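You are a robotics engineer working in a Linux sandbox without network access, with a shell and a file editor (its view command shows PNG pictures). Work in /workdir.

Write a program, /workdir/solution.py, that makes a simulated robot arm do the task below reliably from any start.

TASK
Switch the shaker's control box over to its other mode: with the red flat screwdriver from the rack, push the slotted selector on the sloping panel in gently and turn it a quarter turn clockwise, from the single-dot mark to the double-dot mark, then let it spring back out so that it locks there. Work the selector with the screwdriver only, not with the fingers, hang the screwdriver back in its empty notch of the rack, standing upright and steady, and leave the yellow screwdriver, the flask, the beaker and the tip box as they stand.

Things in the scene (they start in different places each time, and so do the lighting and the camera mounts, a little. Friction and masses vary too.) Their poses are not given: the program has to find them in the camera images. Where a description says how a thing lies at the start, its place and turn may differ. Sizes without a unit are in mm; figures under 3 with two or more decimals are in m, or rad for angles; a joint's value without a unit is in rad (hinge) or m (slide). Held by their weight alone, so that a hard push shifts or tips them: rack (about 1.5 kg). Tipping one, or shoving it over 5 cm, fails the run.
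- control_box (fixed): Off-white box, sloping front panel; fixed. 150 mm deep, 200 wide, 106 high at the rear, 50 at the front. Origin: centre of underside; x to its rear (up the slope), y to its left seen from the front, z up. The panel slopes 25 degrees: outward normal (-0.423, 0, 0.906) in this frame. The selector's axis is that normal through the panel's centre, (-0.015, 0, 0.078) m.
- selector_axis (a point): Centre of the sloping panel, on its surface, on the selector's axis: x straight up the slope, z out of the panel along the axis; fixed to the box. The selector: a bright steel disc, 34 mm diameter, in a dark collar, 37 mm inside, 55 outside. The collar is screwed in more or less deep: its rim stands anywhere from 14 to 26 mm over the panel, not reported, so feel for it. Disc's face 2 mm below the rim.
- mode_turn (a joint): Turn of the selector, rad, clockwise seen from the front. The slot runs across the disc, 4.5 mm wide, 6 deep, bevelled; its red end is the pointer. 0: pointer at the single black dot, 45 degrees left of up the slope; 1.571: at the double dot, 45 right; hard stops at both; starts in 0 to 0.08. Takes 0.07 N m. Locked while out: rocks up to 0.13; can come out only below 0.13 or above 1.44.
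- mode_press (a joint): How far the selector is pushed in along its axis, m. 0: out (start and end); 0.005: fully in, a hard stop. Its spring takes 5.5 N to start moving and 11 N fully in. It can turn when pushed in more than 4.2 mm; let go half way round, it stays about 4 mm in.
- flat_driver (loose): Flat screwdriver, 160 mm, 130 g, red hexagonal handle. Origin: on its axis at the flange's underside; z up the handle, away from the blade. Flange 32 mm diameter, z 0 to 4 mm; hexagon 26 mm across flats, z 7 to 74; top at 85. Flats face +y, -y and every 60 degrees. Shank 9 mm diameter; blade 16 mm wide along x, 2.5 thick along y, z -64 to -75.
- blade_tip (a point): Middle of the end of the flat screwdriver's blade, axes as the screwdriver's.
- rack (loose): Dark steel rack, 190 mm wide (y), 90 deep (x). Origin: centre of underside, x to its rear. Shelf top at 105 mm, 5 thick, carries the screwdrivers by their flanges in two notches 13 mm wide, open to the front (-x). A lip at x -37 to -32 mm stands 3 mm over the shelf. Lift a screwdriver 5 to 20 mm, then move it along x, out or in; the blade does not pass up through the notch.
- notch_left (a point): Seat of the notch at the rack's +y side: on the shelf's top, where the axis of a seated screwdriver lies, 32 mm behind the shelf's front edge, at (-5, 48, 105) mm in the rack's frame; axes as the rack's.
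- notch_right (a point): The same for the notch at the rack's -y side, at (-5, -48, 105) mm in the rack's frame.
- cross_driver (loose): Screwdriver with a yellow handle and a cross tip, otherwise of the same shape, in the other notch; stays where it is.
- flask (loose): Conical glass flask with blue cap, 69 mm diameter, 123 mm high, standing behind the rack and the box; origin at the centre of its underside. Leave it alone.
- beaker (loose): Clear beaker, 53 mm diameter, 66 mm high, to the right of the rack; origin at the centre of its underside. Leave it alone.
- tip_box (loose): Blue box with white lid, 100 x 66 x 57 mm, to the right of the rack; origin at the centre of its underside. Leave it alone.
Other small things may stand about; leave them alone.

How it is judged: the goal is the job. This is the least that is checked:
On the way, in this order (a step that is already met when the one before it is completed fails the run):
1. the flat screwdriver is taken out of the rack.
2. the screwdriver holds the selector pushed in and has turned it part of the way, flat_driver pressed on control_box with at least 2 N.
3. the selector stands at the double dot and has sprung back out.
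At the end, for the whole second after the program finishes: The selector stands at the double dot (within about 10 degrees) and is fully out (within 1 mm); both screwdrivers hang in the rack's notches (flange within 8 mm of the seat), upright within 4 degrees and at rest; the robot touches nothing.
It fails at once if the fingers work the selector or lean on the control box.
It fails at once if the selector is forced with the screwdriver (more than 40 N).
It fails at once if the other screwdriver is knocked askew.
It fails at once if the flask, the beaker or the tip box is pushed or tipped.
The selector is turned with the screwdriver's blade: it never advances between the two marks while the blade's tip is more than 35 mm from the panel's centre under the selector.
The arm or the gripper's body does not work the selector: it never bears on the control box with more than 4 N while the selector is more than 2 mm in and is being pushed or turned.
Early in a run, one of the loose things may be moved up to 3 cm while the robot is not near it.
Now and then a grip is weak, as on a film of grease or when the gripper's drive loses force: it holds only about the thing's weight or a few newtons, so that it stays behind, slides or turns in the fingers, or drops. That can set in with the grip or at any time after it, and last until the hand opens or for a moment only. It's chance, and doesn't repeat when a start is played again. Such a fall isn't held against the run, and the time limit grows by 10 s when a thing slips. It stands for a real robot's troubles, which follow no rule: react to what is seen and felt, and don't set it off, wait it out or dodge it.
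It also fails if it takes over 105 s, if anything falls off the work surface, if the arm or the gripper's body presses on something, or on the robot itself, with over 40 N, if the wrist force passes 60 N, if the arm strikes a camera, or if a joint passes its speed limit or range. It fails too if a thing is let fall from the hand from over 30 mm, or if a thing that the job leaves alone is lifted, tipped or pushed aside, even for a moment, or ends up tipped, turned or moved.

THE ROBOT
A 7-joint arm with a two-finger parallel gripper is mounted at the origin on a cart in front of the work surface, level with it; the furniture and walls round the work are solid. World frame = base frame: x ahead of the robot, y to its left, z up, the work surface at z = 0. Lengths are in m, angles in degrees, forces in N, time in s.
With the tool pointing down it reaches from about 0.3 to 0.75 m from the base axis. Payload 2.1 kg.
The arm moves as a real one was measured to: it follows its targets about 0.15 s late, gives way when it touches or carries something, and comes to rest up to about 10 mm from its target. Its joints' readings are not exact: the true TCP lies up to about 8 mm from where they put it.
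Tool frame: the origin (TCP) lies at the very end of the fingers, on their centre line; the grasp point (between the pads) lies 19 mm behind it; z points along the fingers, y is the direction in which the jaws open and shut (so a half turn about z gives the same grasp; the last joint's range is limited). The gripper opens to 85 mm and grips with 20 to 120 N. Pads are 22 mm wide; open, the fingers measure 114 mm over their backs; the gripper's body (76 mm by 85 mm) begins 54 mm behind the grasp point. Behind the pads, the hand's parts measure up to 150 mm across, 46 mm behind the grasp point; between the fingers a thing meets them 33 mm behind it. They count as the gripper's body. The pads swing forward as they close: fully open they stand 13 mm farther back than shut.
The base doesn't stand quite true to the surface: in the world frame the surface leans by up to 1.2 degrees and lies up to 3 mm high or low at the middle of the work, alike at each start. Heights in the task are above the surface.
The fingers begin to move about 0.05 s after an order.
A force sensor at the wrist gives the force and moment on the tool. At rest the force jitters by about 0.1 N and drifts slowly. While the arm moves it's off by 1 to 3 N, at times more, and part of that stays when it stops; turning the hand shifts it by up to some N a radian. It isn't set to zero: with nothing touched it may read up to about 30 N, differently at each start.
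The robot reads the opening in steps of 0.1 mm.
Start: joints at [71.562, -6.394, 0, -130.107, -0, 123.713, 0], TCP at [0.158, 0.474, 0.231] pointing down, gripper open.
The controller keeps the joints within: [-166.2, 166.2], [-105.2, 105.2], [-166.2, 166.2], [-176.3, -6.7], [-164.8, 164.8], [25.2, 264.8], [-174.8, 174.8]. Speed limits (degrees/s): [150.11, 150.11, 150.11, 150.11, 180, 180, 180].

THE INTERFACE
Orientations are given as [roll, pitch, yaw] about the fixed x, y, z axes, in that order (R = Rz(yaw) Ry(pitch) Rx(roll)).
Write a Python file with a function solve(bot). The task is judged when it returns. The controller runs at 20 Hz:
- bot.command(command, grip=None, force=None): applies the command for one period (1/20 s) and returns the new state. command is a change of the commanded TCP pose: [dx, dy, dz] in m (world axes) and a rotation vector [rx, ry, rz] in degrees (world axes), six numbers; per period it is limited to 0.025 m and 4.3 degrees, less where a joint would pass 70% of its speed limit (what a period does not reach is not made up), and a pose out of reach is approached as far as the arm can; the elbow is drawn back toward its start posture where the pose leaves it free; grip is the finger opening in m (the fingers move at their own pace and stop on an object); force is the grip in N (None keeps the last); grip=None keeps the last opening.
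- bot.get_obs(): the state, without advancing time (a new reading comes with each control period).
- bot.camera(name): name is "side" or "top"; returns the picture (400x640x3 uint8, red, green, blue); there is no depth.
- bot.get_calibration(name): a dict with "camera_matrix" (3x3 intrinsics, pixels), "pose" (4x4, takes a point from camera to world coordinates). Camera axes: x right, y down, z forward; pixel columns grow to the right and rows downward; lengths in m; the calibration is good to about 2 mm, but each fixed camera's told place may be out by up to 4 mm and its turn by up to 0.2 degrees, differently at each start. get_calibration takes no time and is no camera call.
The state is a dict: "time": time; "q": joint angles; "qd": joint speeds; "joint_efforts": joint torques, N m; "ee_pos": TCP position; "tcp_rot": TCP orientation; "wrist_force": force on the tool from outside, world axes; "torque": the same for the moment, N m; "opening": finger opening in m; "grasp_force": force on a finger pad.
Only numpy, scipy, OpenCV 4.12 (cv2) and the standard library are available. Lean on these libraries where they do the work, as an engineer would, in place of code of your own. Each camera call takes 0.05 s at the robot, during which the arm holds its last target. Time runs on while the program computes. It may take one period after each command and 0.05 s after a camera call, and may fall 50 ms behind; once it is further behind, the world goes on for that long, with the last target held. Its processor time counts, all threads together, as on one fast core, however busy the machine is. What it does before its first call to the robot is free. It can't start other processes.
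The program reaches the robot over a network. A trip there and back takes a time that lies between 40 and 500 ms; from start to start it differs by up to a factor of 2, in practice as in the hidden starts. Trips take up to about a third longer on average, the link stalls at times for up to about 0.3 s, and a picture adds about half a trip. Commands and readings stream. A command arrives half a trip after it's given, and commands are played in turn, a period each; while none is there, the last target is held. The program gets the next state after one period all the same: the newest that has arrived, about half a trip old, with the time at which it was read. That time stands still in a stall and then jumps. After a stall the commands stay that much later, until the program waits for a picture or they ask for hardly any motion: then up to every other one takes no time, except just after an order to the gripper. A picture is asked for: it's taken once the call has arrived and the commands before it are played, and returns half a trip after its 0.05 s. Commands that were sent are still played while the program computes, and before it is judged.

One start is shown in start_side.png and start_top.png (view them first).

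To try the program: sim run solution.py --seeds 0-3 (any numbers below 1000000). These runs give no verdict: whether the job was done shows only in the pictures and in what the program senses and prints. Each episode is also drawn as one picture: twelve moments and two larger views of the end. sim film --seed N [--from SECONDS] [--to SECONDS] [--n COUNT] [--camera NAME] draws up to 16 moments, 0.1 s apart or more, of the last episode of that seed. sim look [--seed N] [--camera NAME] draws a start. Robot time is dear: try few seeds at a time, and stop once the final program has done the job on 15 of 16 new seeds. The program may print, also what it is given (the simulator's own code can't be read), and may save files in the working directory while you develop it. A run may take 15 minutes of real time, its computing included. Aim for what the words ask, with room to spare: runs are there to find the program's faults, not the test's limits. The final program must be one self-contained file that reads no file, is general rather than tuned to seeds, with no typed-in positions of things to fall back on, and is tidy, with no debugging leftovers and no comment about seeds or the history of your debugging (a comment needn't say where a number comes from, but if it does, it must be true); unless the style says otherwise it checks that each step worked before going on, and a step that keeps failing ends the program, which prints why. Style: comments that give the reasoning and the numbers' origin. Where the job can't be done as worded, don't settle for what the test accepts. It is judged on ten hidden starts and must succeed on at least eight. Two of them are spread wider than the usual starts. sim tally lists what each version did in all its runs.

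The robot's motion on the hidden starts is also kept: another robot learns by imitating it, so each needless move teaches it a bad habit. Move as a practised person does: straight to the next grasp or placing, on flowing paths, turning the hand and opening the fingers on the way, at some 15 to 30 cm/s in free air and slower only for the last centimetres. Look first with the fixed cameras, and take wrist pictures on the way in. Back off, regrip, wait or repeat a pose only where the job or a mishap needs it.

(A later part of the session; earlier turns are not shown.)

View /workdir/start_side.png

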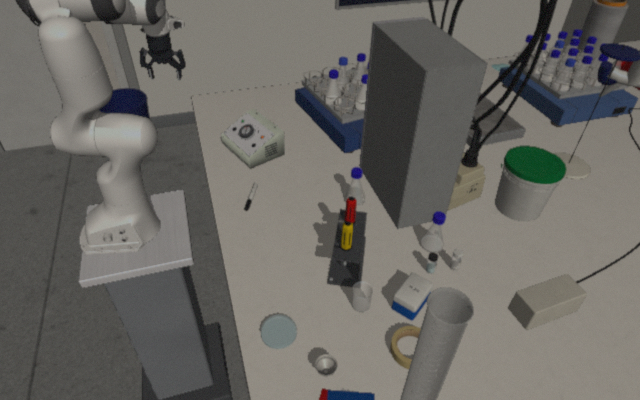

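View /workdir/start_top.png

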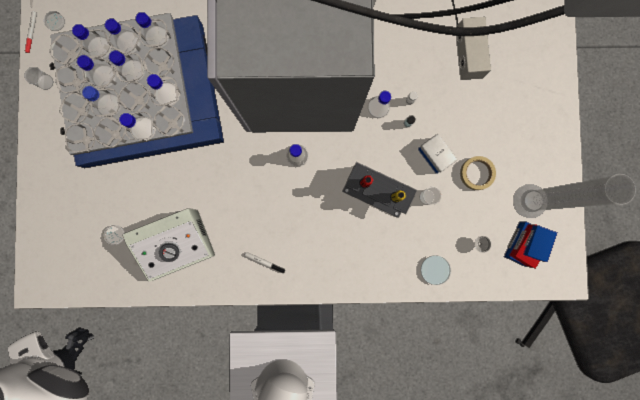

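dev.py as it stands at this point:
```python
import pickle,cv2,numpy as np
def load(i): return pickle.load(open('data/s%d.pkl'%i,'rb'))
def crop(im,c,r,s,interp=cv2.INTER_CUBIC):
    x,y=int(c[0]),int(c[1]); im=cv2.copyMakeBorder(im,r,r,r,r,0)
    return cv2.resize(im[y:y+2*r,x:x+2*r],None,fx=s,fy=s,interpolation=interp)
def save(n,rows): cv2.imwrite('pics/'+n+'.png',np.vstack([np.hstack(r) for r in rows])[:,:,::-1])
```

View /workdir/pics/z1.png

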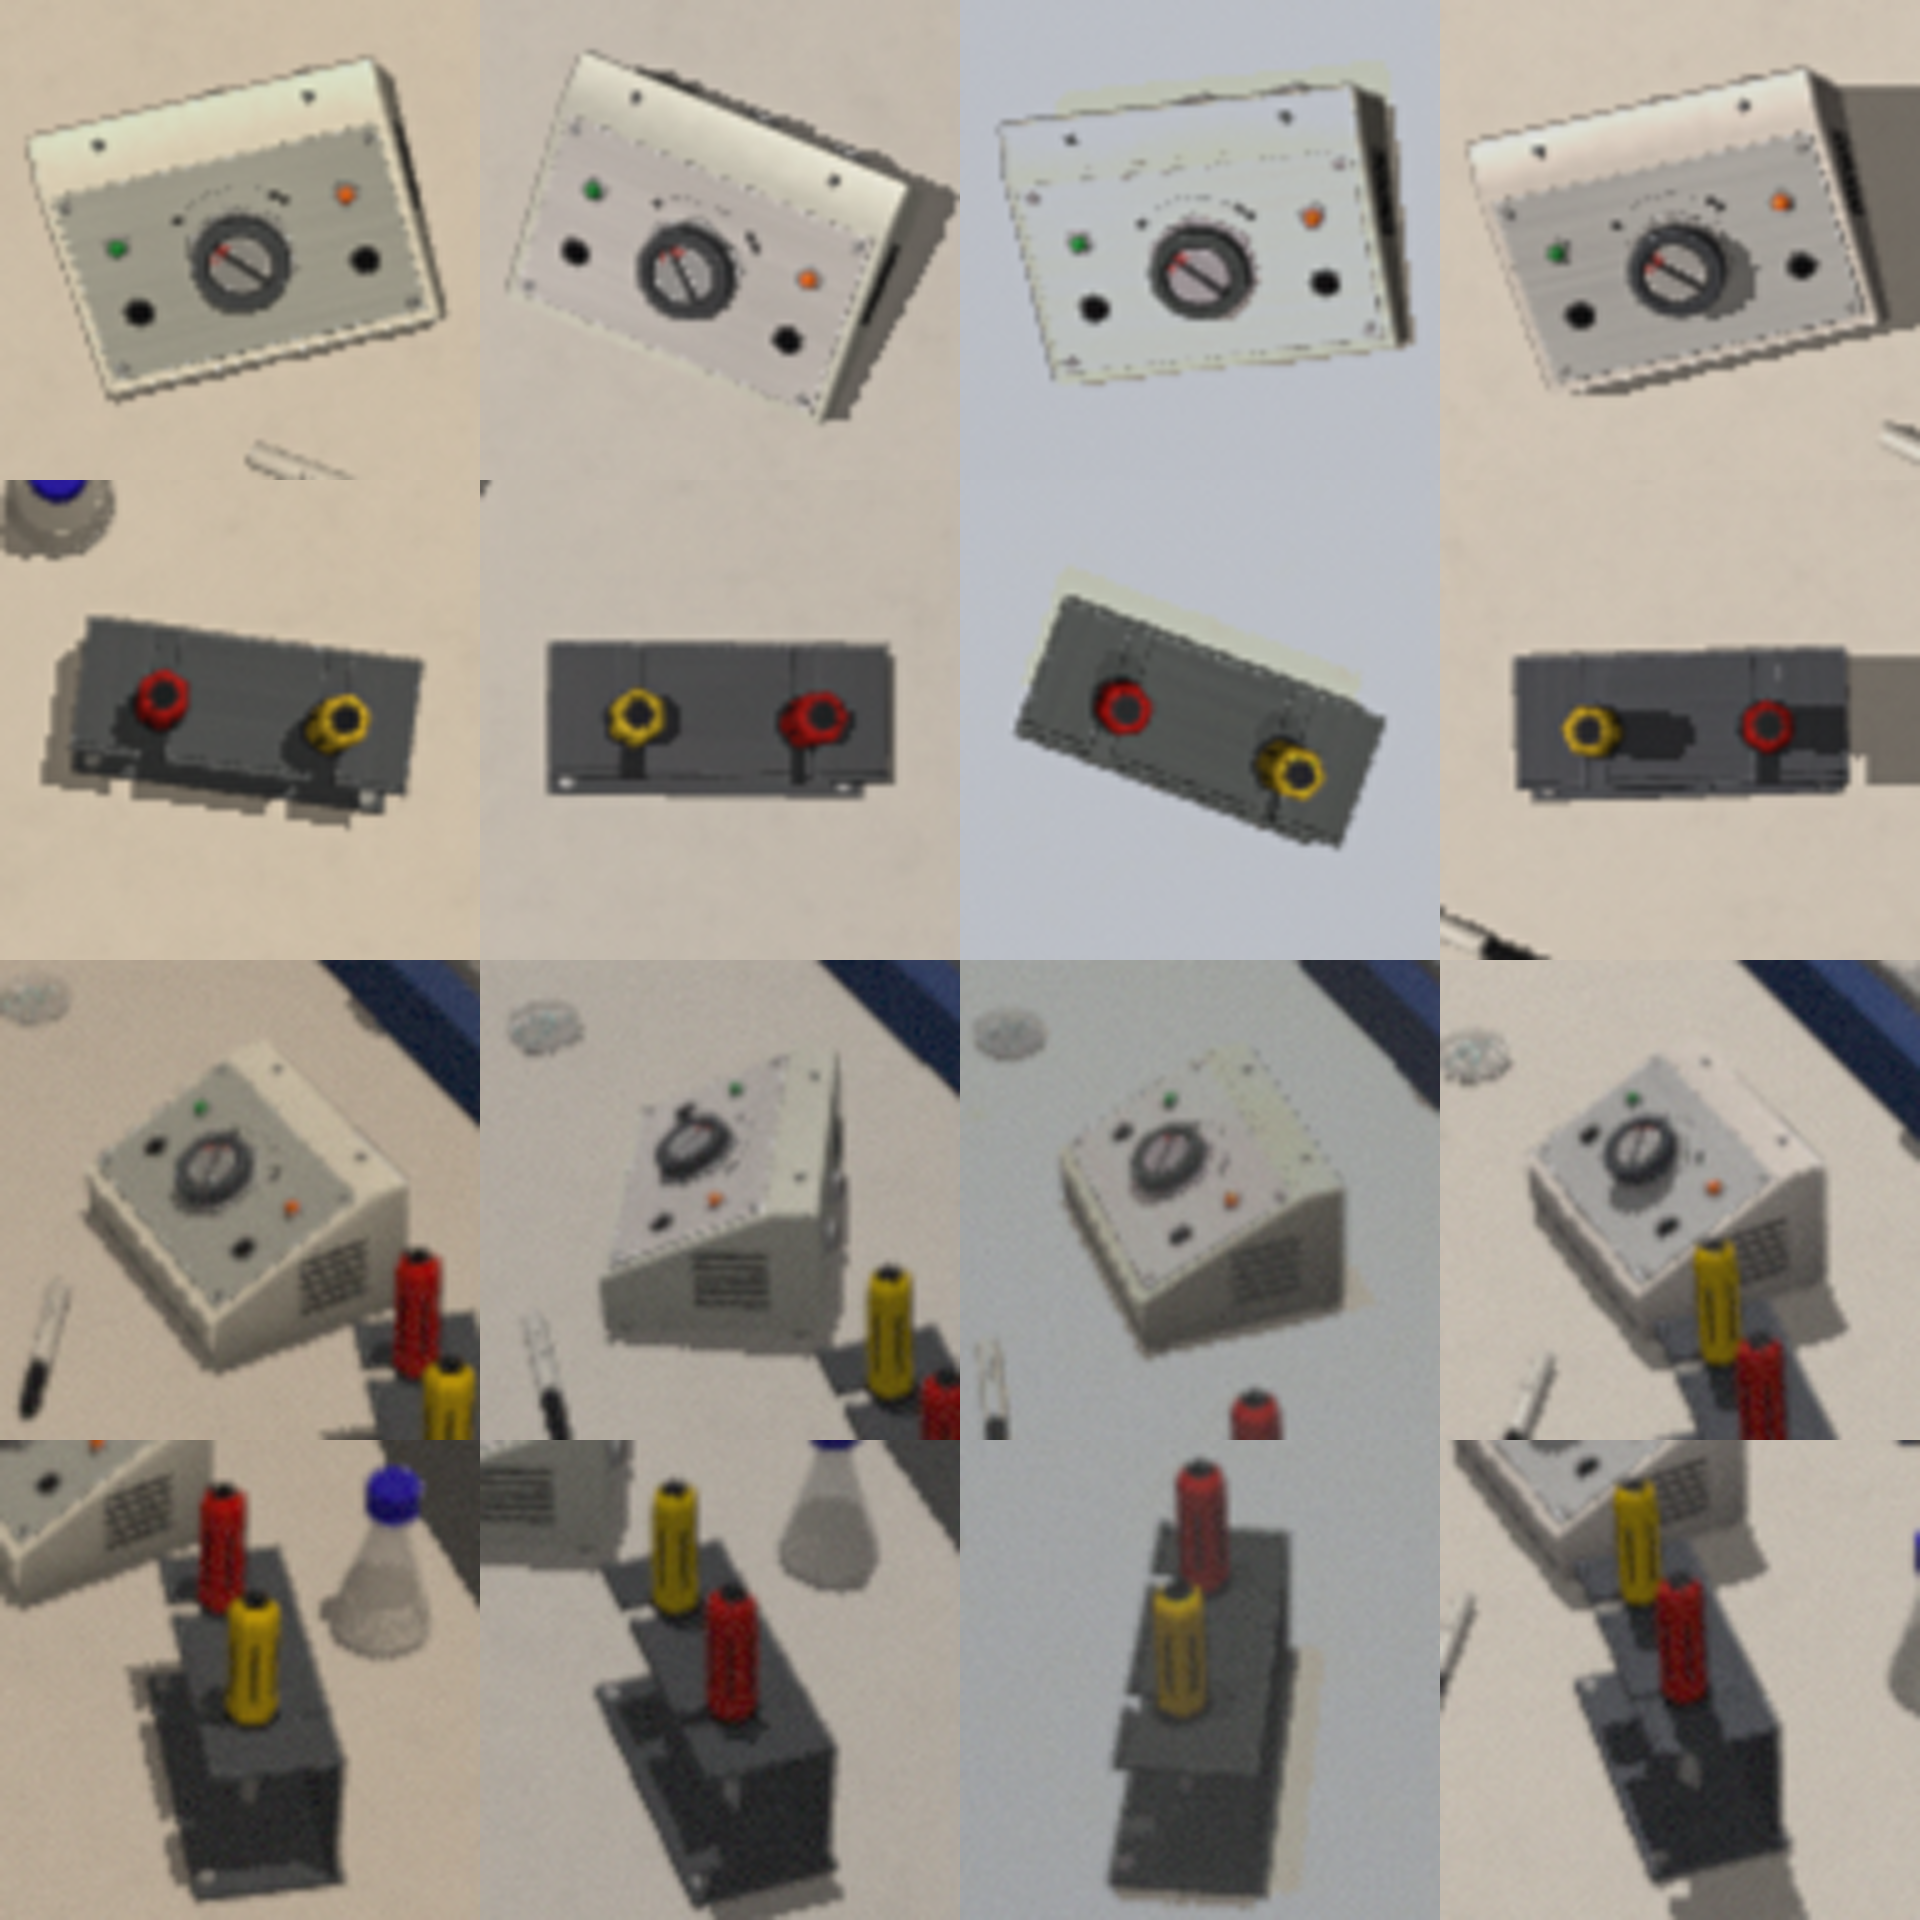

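```bash
cd /workdir; cat > p1.py <<'E'
from dev import *
from scipy.optimize import least_squares
def proj(cal,P):
    T=cal['pose'];K=cal['camera_matrix']; c=(np.asarray(P)-T[:3,3])@T[:3,:3]
    return c[...,:2]/c[...,2:]*[K[0,0],K[1,1]]+K[:2,2]
def back(cal,uv,z):
    T=cal['pose'];K=cal['camera_matrix']; d=T[:3,:3]@np.linalg.solve(K,[uv[0],uv[1],1]); return T[:3,3]+d*(z-T[2,3])/d[2]
def ortho(im,cal,c,ex,ey,half,res):
    g=np.arange(-half,half+1e-9,res)
    P=c+(-g)[:,None,None]*ex+(-g)[None,:,None]*ey
    uv=proj(cal,P).astype(np.float32)
    return cv2.remap(im,uv[...,0],uv[...,1],cv2.INTER_CUBIC)
def blobs(m):
    n,l,s,c=cv2.connectedComponentsWithStats(m.astype(np.uint8)); return [(c[i],s[i,4]) for i in range(1,n)]
def rough(d):
    im=d['top'].astype(np.float32);cal=d['top_cal']
    w=np.median(im[150:290,100:500].reshape(-1,3),0); n=im/w
    r,g,b=n.transpose(2,0,1)
    red=blobs((r-np.maximum(g,b)>0.12)&(g<0.6*r)); yel=blobs((np.minimum(r,g)-b>0.2)&(b<0.55*r))
    best=[]
    for a,sa in red:
        for y,sy in yel:
            A,Y=back(cal,a,.18),back(cal,y,.18)
            if 25<sa<250 and 25<sy<250 and abs(np.linalg.norm(A-Y)-.096)<.015: best.append((A,Y))
    gr=blobs(g-np.maximum(r,b)>0.08); og=blobs((r-b>0.3)&(r-g>0.15)&(g-b>0.05))
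    bb=[]
    for a,sa in gr:
        for y,sy in og:
            A,Y=back(cal,a,.09),back(cal,y,.09)
            if 3<sa<40 and 3<sy<40 and .11<np.linalg.norm(A-Y)<.16: bb.append((A,Y))
    return best,bb
if __name__=='__main__':
    R=[];B=[]
    for i in range(16):
        d=load(i); r,b=rough(d); print(i,len(r),len(b),end=' ')
        A,Y=r[0]; v=(A-Y)*np.sign((A-Y)[1]); yaw=np.arctan2(-v[0],v[1]); print(((A+Y)/2).round(3),np.degrees(yaw).round(1),np.linalg.norm(v).round(4),end=' ')
        ex=np.array([np.cos(yaw),np.sin(yaw),0]);ey=np.array([-ex[1],ex[0],0])
        c=A.copy();c[2]=.185
        R.append(ortho(d['top'],d['top_cal'],c,ex,ey,.024,.0002))
        A,Y=b[0]; v=A-Y; yaw=np.arctan2(-v[0],v[1]); print(((A+Y)/2).round(3),np.degrees(yaw).round(1),np.linalg.norm(v).round(4))
        ex=np.array([np.cos(yaw)*.906,np.sin(yaw)*.906,.423]);ey=np.array([-np.sin(yaw),np.cos(yaw),0])
        c=(A+Y)/2
        B.append(ortho(d['top'],d['top_cal'],c,ex,ey,.12,.0005))
    save('z2',[R[:8],R[8:]]); save('z3',[B[:4],B[4:8]])
E
python3 p1.py
```

View /workdir/pics/z2.png

View /workdir/pics/z3.png

```text
0 1 1 [ 0.546 -0.166  0.18 ] -8.9 0.0935 [0.522 0.134 0.09 ] 11.9 0.132
1 1 1 [ 0.524 -0.182  0.18 ] -0.6 0.0934 [0.51  0.156 0.09 ] -22.3 0.1311
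2 1 1 [ 0.494 -0.119  0.18 ] -5.2 0.0937 [0.441 0.21  0.09 ] 21.5 0.1321
3 1 1 [ 0.41  -0.203  0.18 ] -22.3 0.0948 [0.489 0.218 0.09 ] 4.7 0.131
4 1 1 [ 0.474 -0.069  0.18 ] -0.3 0.0951 [0.511 0.238 0.09 ] 11.2 0.1312
5 1 1 [ 0.518 -0.256  0.18 ] -28.1 0.0925 [0.487 0.097 0.09 ] 2.8 0.1309
6 1 1 [ 0.469 -0.083  0.18 ] -16.3 0.0953 [0.476 0.229 0.09 ] -12.8 0.132
7 1 1 [ 0.469 -0.069  0.18 ] 27.2 0.0935 [0.543 0.315 0.09 ] -8.3 0.1318
8 1 1 [ 0.591 -0.191  0.18 ] 25.1 0.0924 [0.447 0.246 0.09 ] 14.3 0.1308
9 1 1 [ 0.618 -0.285  0.18 ] -14.5 0.0931 [0.523 0.299 0.09 ] 6.2 0.1317
10 1 1 [ 0.559 -0.156  0.18 ] 14.0 0.094 [0.476 0.121 0.09 ] -14.3 0.1313
11 1 1 [ 0.413 -0.253  0.18 ] -42.5 0.0923 [0.498 0.265 0.09 ] 2.0 0.1307
12 1 1 [ 0.382 -0.184  0.18 ] -19.0 0.0944 [0.476 0.156 0.09 ] -4.8 0.1318
13 1 1 [ 0.489 -0.151  0.18 ] -6.4 0.0951 [0.552 0.131 0.09 ] -11.5 0.1318
14 1 1 [ 0.562 -0.122  0.18 ] 1.9 0.0941 [0.508 0.149 0.09 ] 16.5 0.1306
15 1 1 [ 0.446 -0.227  0.18 ] -11.7 0.0959 [0.507 0.103 0.09 ] -13.5 0.1323
```

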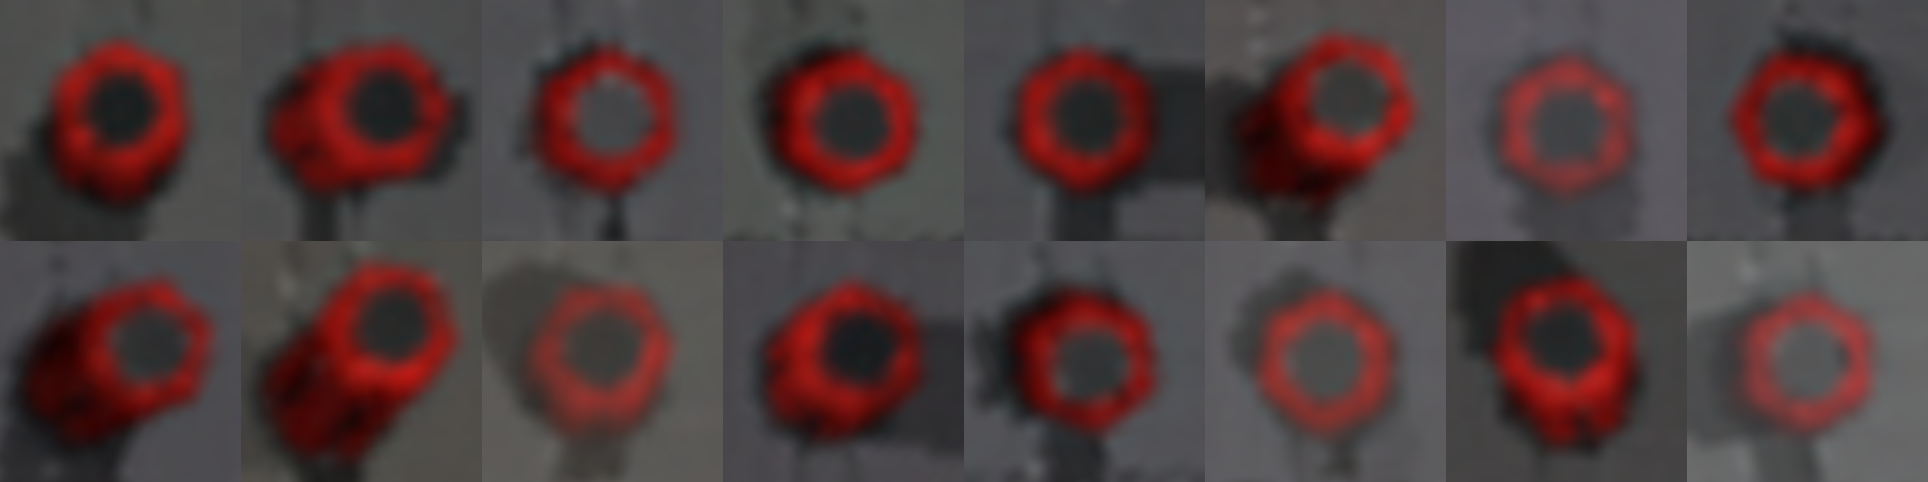

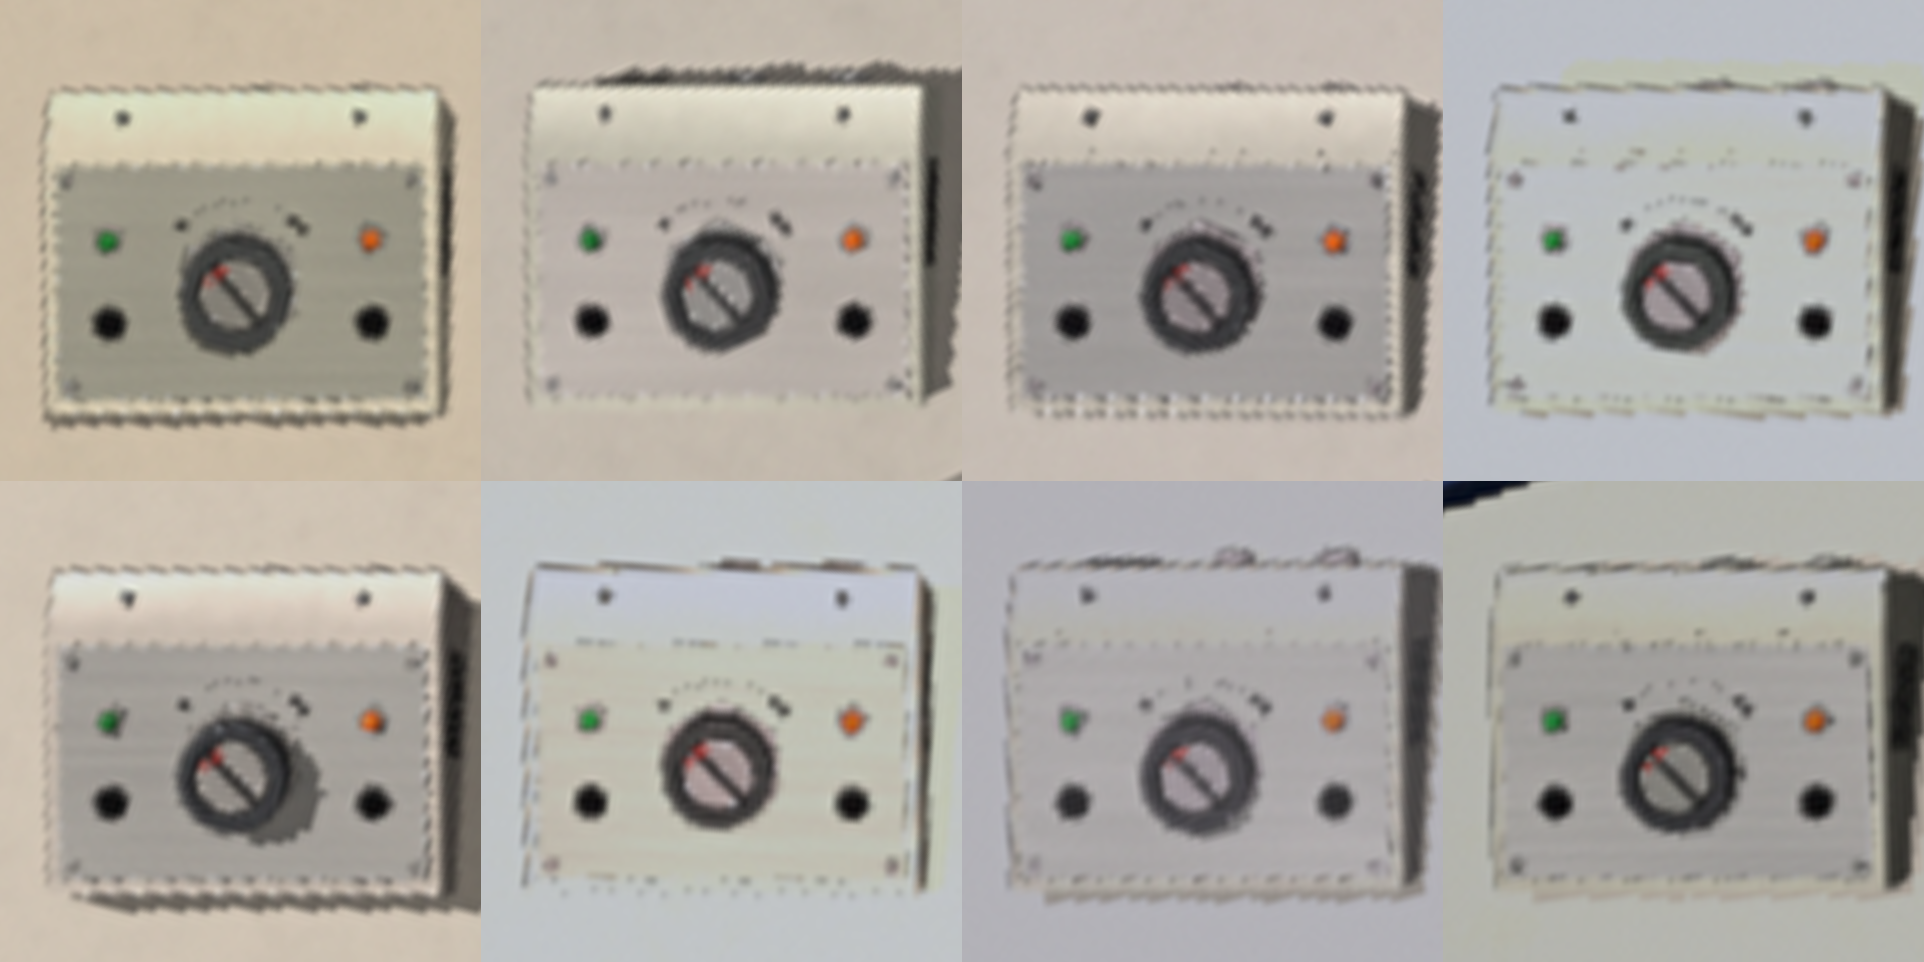

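```bash
cd /workdir; cat > exp1.py <<'E'
import numpy as np, cv2, pickle, time
from scipy.spatial.transform import Rotation as Rot
E
sed -n '/^def proj/,/^if __name__/p' p1.py | grep -v __name__ >> exp1.py
cat >> exp1.py <<'E'
class Arm:
    def __init__(s,bot):
        s.bot=bot; s.o=bot.get_obs(); s.p=s.o['ee_pos'].copy(); s.R=Rot.from_euler('xyz',s.o['tcp_rot'],degrees=True); s.log=[]; s.tag=''; s.pics=[]
    def step(s,p=None,R=None,**k):
        p=s.p if p is None else p; R=s.R if R is None else R
        s.o=s.bot.command(np.r_[p-s.p,(R*s.R.inv()).as_rotvec(degrees=True)],**k); s.p=p.copy(); s.R=R
        s.log.append(dict(s.o,cp=s.p,cR=s.R.as_matrix(),tag=s.tag))
    def move(s,p,R=None,T=1,**k):
        R=s.R if R is None else R; p0,R0=s.p,s.R; rv=(R*R0.inv()).as_rotvec(); n=int(T*20)
        for i in range(1,n+1):
            u=i/n; u=u*u*(3-2*u); s.step(p0+u*(p-p0),Rot.from_rotvec(u*rv)*R0,**k)
    def wait(s,T,**k):
        for i in range(int(T*20)): s.step(**k)
    def pic(s):
        s.pics.append(dict(top=s.bot.camera('top'),side=s.bot.camera('side'),obs=s.bot.get_obs(),tag=s.tag))
def down(yaw): return Rot.from_euler('xyz',[np.pi,0,yaw])
def solve(bot):
    a=Arm(bot); d={}
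    for n in ('top','side'): d[n]=bot.camera(n); d[n+'_cal']=bot.get_calibration(n)
    try:
        r,b=rough(d); A,Y=r[0]; v=(A-Y)*np.sign((A-Y)[1]); yaw=np.arctan2(-v[0],v[1])
        G,O=b[0]; v=G-O; by=np.arctan2(-v[0],v[1])
        Rb=Rot.from_euler('ZY',[by,-np.radians(25)]); c=(G+O)/2+Rb.apply([-.02,0,-.004]); n=Rb.apply([0,0,1])
        ex=np.array([np.cos(yaw),np.sin(yaw),0]); Z=np.array([0,0,1.])
        g=np.r_[A[:2],.146]; d['g']=g; d['c']=c; d['Rb']=Rb.as_matrix()
        a.tag='go'; a.move(g+.09*Z,down(yaw),3,grip=.06); a.tag='hover'; a.wait(1); a.pic()
        off=a.p-a.o['ee_pos']
        a.tag='desc'; a.move(g+off,T=1.5); a.wait(.7); a.pic()
        a.tag='close'; a.wait(1.2,grip=0,force=20); a.tag='firm'; a.wait(.7,grip=0,force=80); a.pic()
        a.tag='lift'; a.move(a.p+.012*Z,T=.7); a.wait(.7); a.tag='out'; a.move(a.p-.06*ex,T=1); a.wait(.6); a.pic()
        a.tag='up'; a.move(a.p+.12*Z,T=1); a.wait(.6); a.pic()
        Rs=Rb*down(np.radians(43))
        a.tag='tosel'; a.move(c+n*(.116+.045),Rs,2.5); a.wait(1); a.pic()
        a.tag='corr'; a.move(a.p+(a.p-a.o['ee_pos']),T=.5); a.wait(.8); a.pic()
        f0=a.o['wrist_force']; a.tag='feel'
        for i in range(140):
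            a.step(a.p-n*.0004)
            if (a.o['wrist_force']-f0)@n>13: break
        a.tag='hold'; a.wait(1); a.pic()
        a.tag='back'; a.move(a.p+n*.04,T=2); a.wait(.7)
        a.tag='turn'; a.move(a.p,Rb*down(np.radians(-55)),T=2.5); a.wait(.7); a.pic()
        a.tag='small'
        for ax in range(3):
            for sg in (1,-1):
                for i in range(20): a.step(a.p+sg*.0003*np.eye(3)[ax])
                a.wait(.4)
    finally:
        d['log']=a.log; d['pics']=a.pics
        pickle.dump(d,open('data/e1_%d.pkl'%(d['top_cal']['pose'][0,3]*1e5),'wb'))
E
sim run exp1.py --seeds 0-1; ls data pics; python3 -c "import matplotlib"
```

```text
seed 0: ran (47.21 s)
  peaks (forces smoothed over 0.04 s; joint_speed as a share of its limit): {'wrist_N': 16.3, 'joint_speed': 0.31}
seed 1: ran (47.41 s)
  peaks (forces smoothed over 0.04 s; joint_speed as a share of its limit): {'wrist_N': 16.74, 'joint_speed': 0.28}
seed 0 drawn, picture: /workdir/pics/film_18_0.png
seed 1 drawn, picture: /workdir/pics/film_18_1.png
2 run
data:
e1_45989.pkl
e1_46215.pkl
s0.pkl
s1.pkl
s10.pkl
s11.pkl
s12.pkl
s13.pkl
s14.pkl
s15.pkl
s2.pkl
s3.pkl
s4.pkl
s5.pkl
s6.pkl
s7.pkl
s8.pkl
s9.pkl

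pics:
all_side.png
all_top.png
film_18_0.png
film_18_1.png
look_1.png
look_2.png
z1.png
z2.png
z3.png
Traceback (most recent call last):
  File "<string>", line 1, in <module>
    import matplotlib
ModuleNotFoundError: No module named 'matplotlib'
```

View /workdir/pics/film_18_0.png

```bash
cd /workdir; cat >> dev.py <<'E'
from scipy.spatial.transform import Rotation as Rot
np.set_printoptions(precision=2,suppress=True,linewidth=200)
def plot(name,t,panels,tags=None,W=1800,H=230):
    out=[]; cols=[(200,0,0),(0,150,0),(0,0,220),(150,0,150),(0,140,140),(0,0,0)]
    X=lambda t_:(60+(np.asarray(t_)-t[0])/(t[-1]-t[0])*(W-70))
    for title,y in panels:
        y=np.asarray(y,float).reshape(len(t),-1); im=np.full((H,W,3),255,np.uint8)
        lo,hi=np.nanmin(y),np.nanmax(y); hi+=1e-9
        Y=lambda v:H-10-(v-lo)/(hi-lo)*(H-25)
        st=10**np.floor(np.log10((hi-lo)/3)); st*= 5 if (hi-lo)/st>20 else 2 if (hi-lo)/st>9 else 1
        for v in np.arange(np.ceil(lo/st)*st,hi,st):
            cv2.line(im,(60,int(Y(v))),(W,int(Y(v))),(225,225,225)); cv2.putText(im,'%.3g'%round(v,9),(2,int(Y(v))+4),0,.4,(0,0,0))
        if tags:
            for i in range(len(t)):
                if i==0 or tags[i]!=tags[i-1]:
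                    cv2.line(im,(int(X(t[i])),0),(int(X(t[i])),H),(190,190,190))
                    if not out: cv2.putText(im,tags[i],(int(X(t[i]))+2,28+12*(i%3)),0,.4,(0,0,0))
        for s in range(int(t[0])+1,int(t[-1])+1): cv2.putText(im,str(s),(int(X(s)),H-1),0,.3,(0,0,0))
        for k in range(y.shape[1]): cv2.polylines(im,[np.int32(np.c_[X(t),Y(y[:,k])]*16)],False,cols[k%6],1,cv2.LINE_AA,4)
        cv2.putText(im,title,(65,12),0,.5,(0,0,0)); out.append([im])
    save(name,out)
E
cat > a1.py <<'E'
from dev import *
import sys
for f in ('45989','46215'):
    d=pickle.load(open('data/e1_%s.pkl'%f,'rb')); L=d['log']; g=lambda k:np.array([l[k] for l in L])
    t=g('time'); R=Rot.from_euler('xyz',g('tcp_rot'),degrees=True)
    er=(R*Rot.from_matrix(g('cR')).inv()).as_rotvec(degrees=True)
    plot('a'+f,t,[('pos err mm',np.clip((g('ee_pos')-g('cp'))*1e3,-15,15)),('rot err',np.clip(er,-3,3)),('F',g('wrist_force')-g('wrist_force')[0]),('T',g('torque')-g('torque')[0]),('open',np.c_[g('opening')*1e3,g('grasp_force')]),('dt',np.clip(np.diff(t,prepend=0),0,.5))],list(g('tag')))
    print(d['g'],d['c'])
E
python3 a1.py
```

View /workdir/pics/a45989.png

View /workdir/pics/a46215.png

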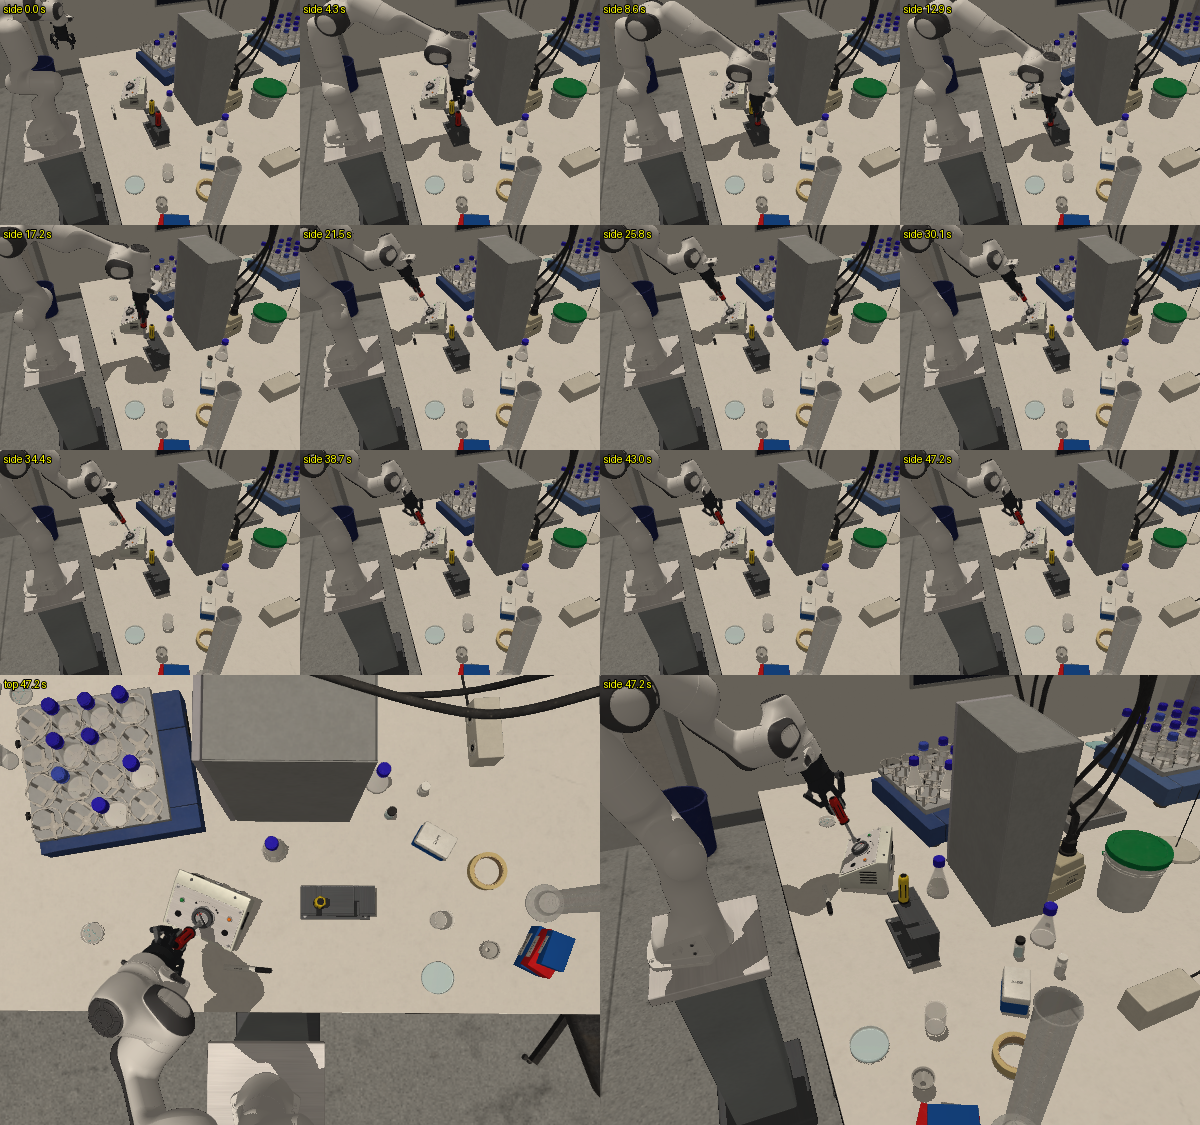

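```text
[ 0.52 -0.23  0.15] [0.49 0.16 0.08]
[ 0.55 -0.12  0.15] [0.51 0.13 0.08]
```

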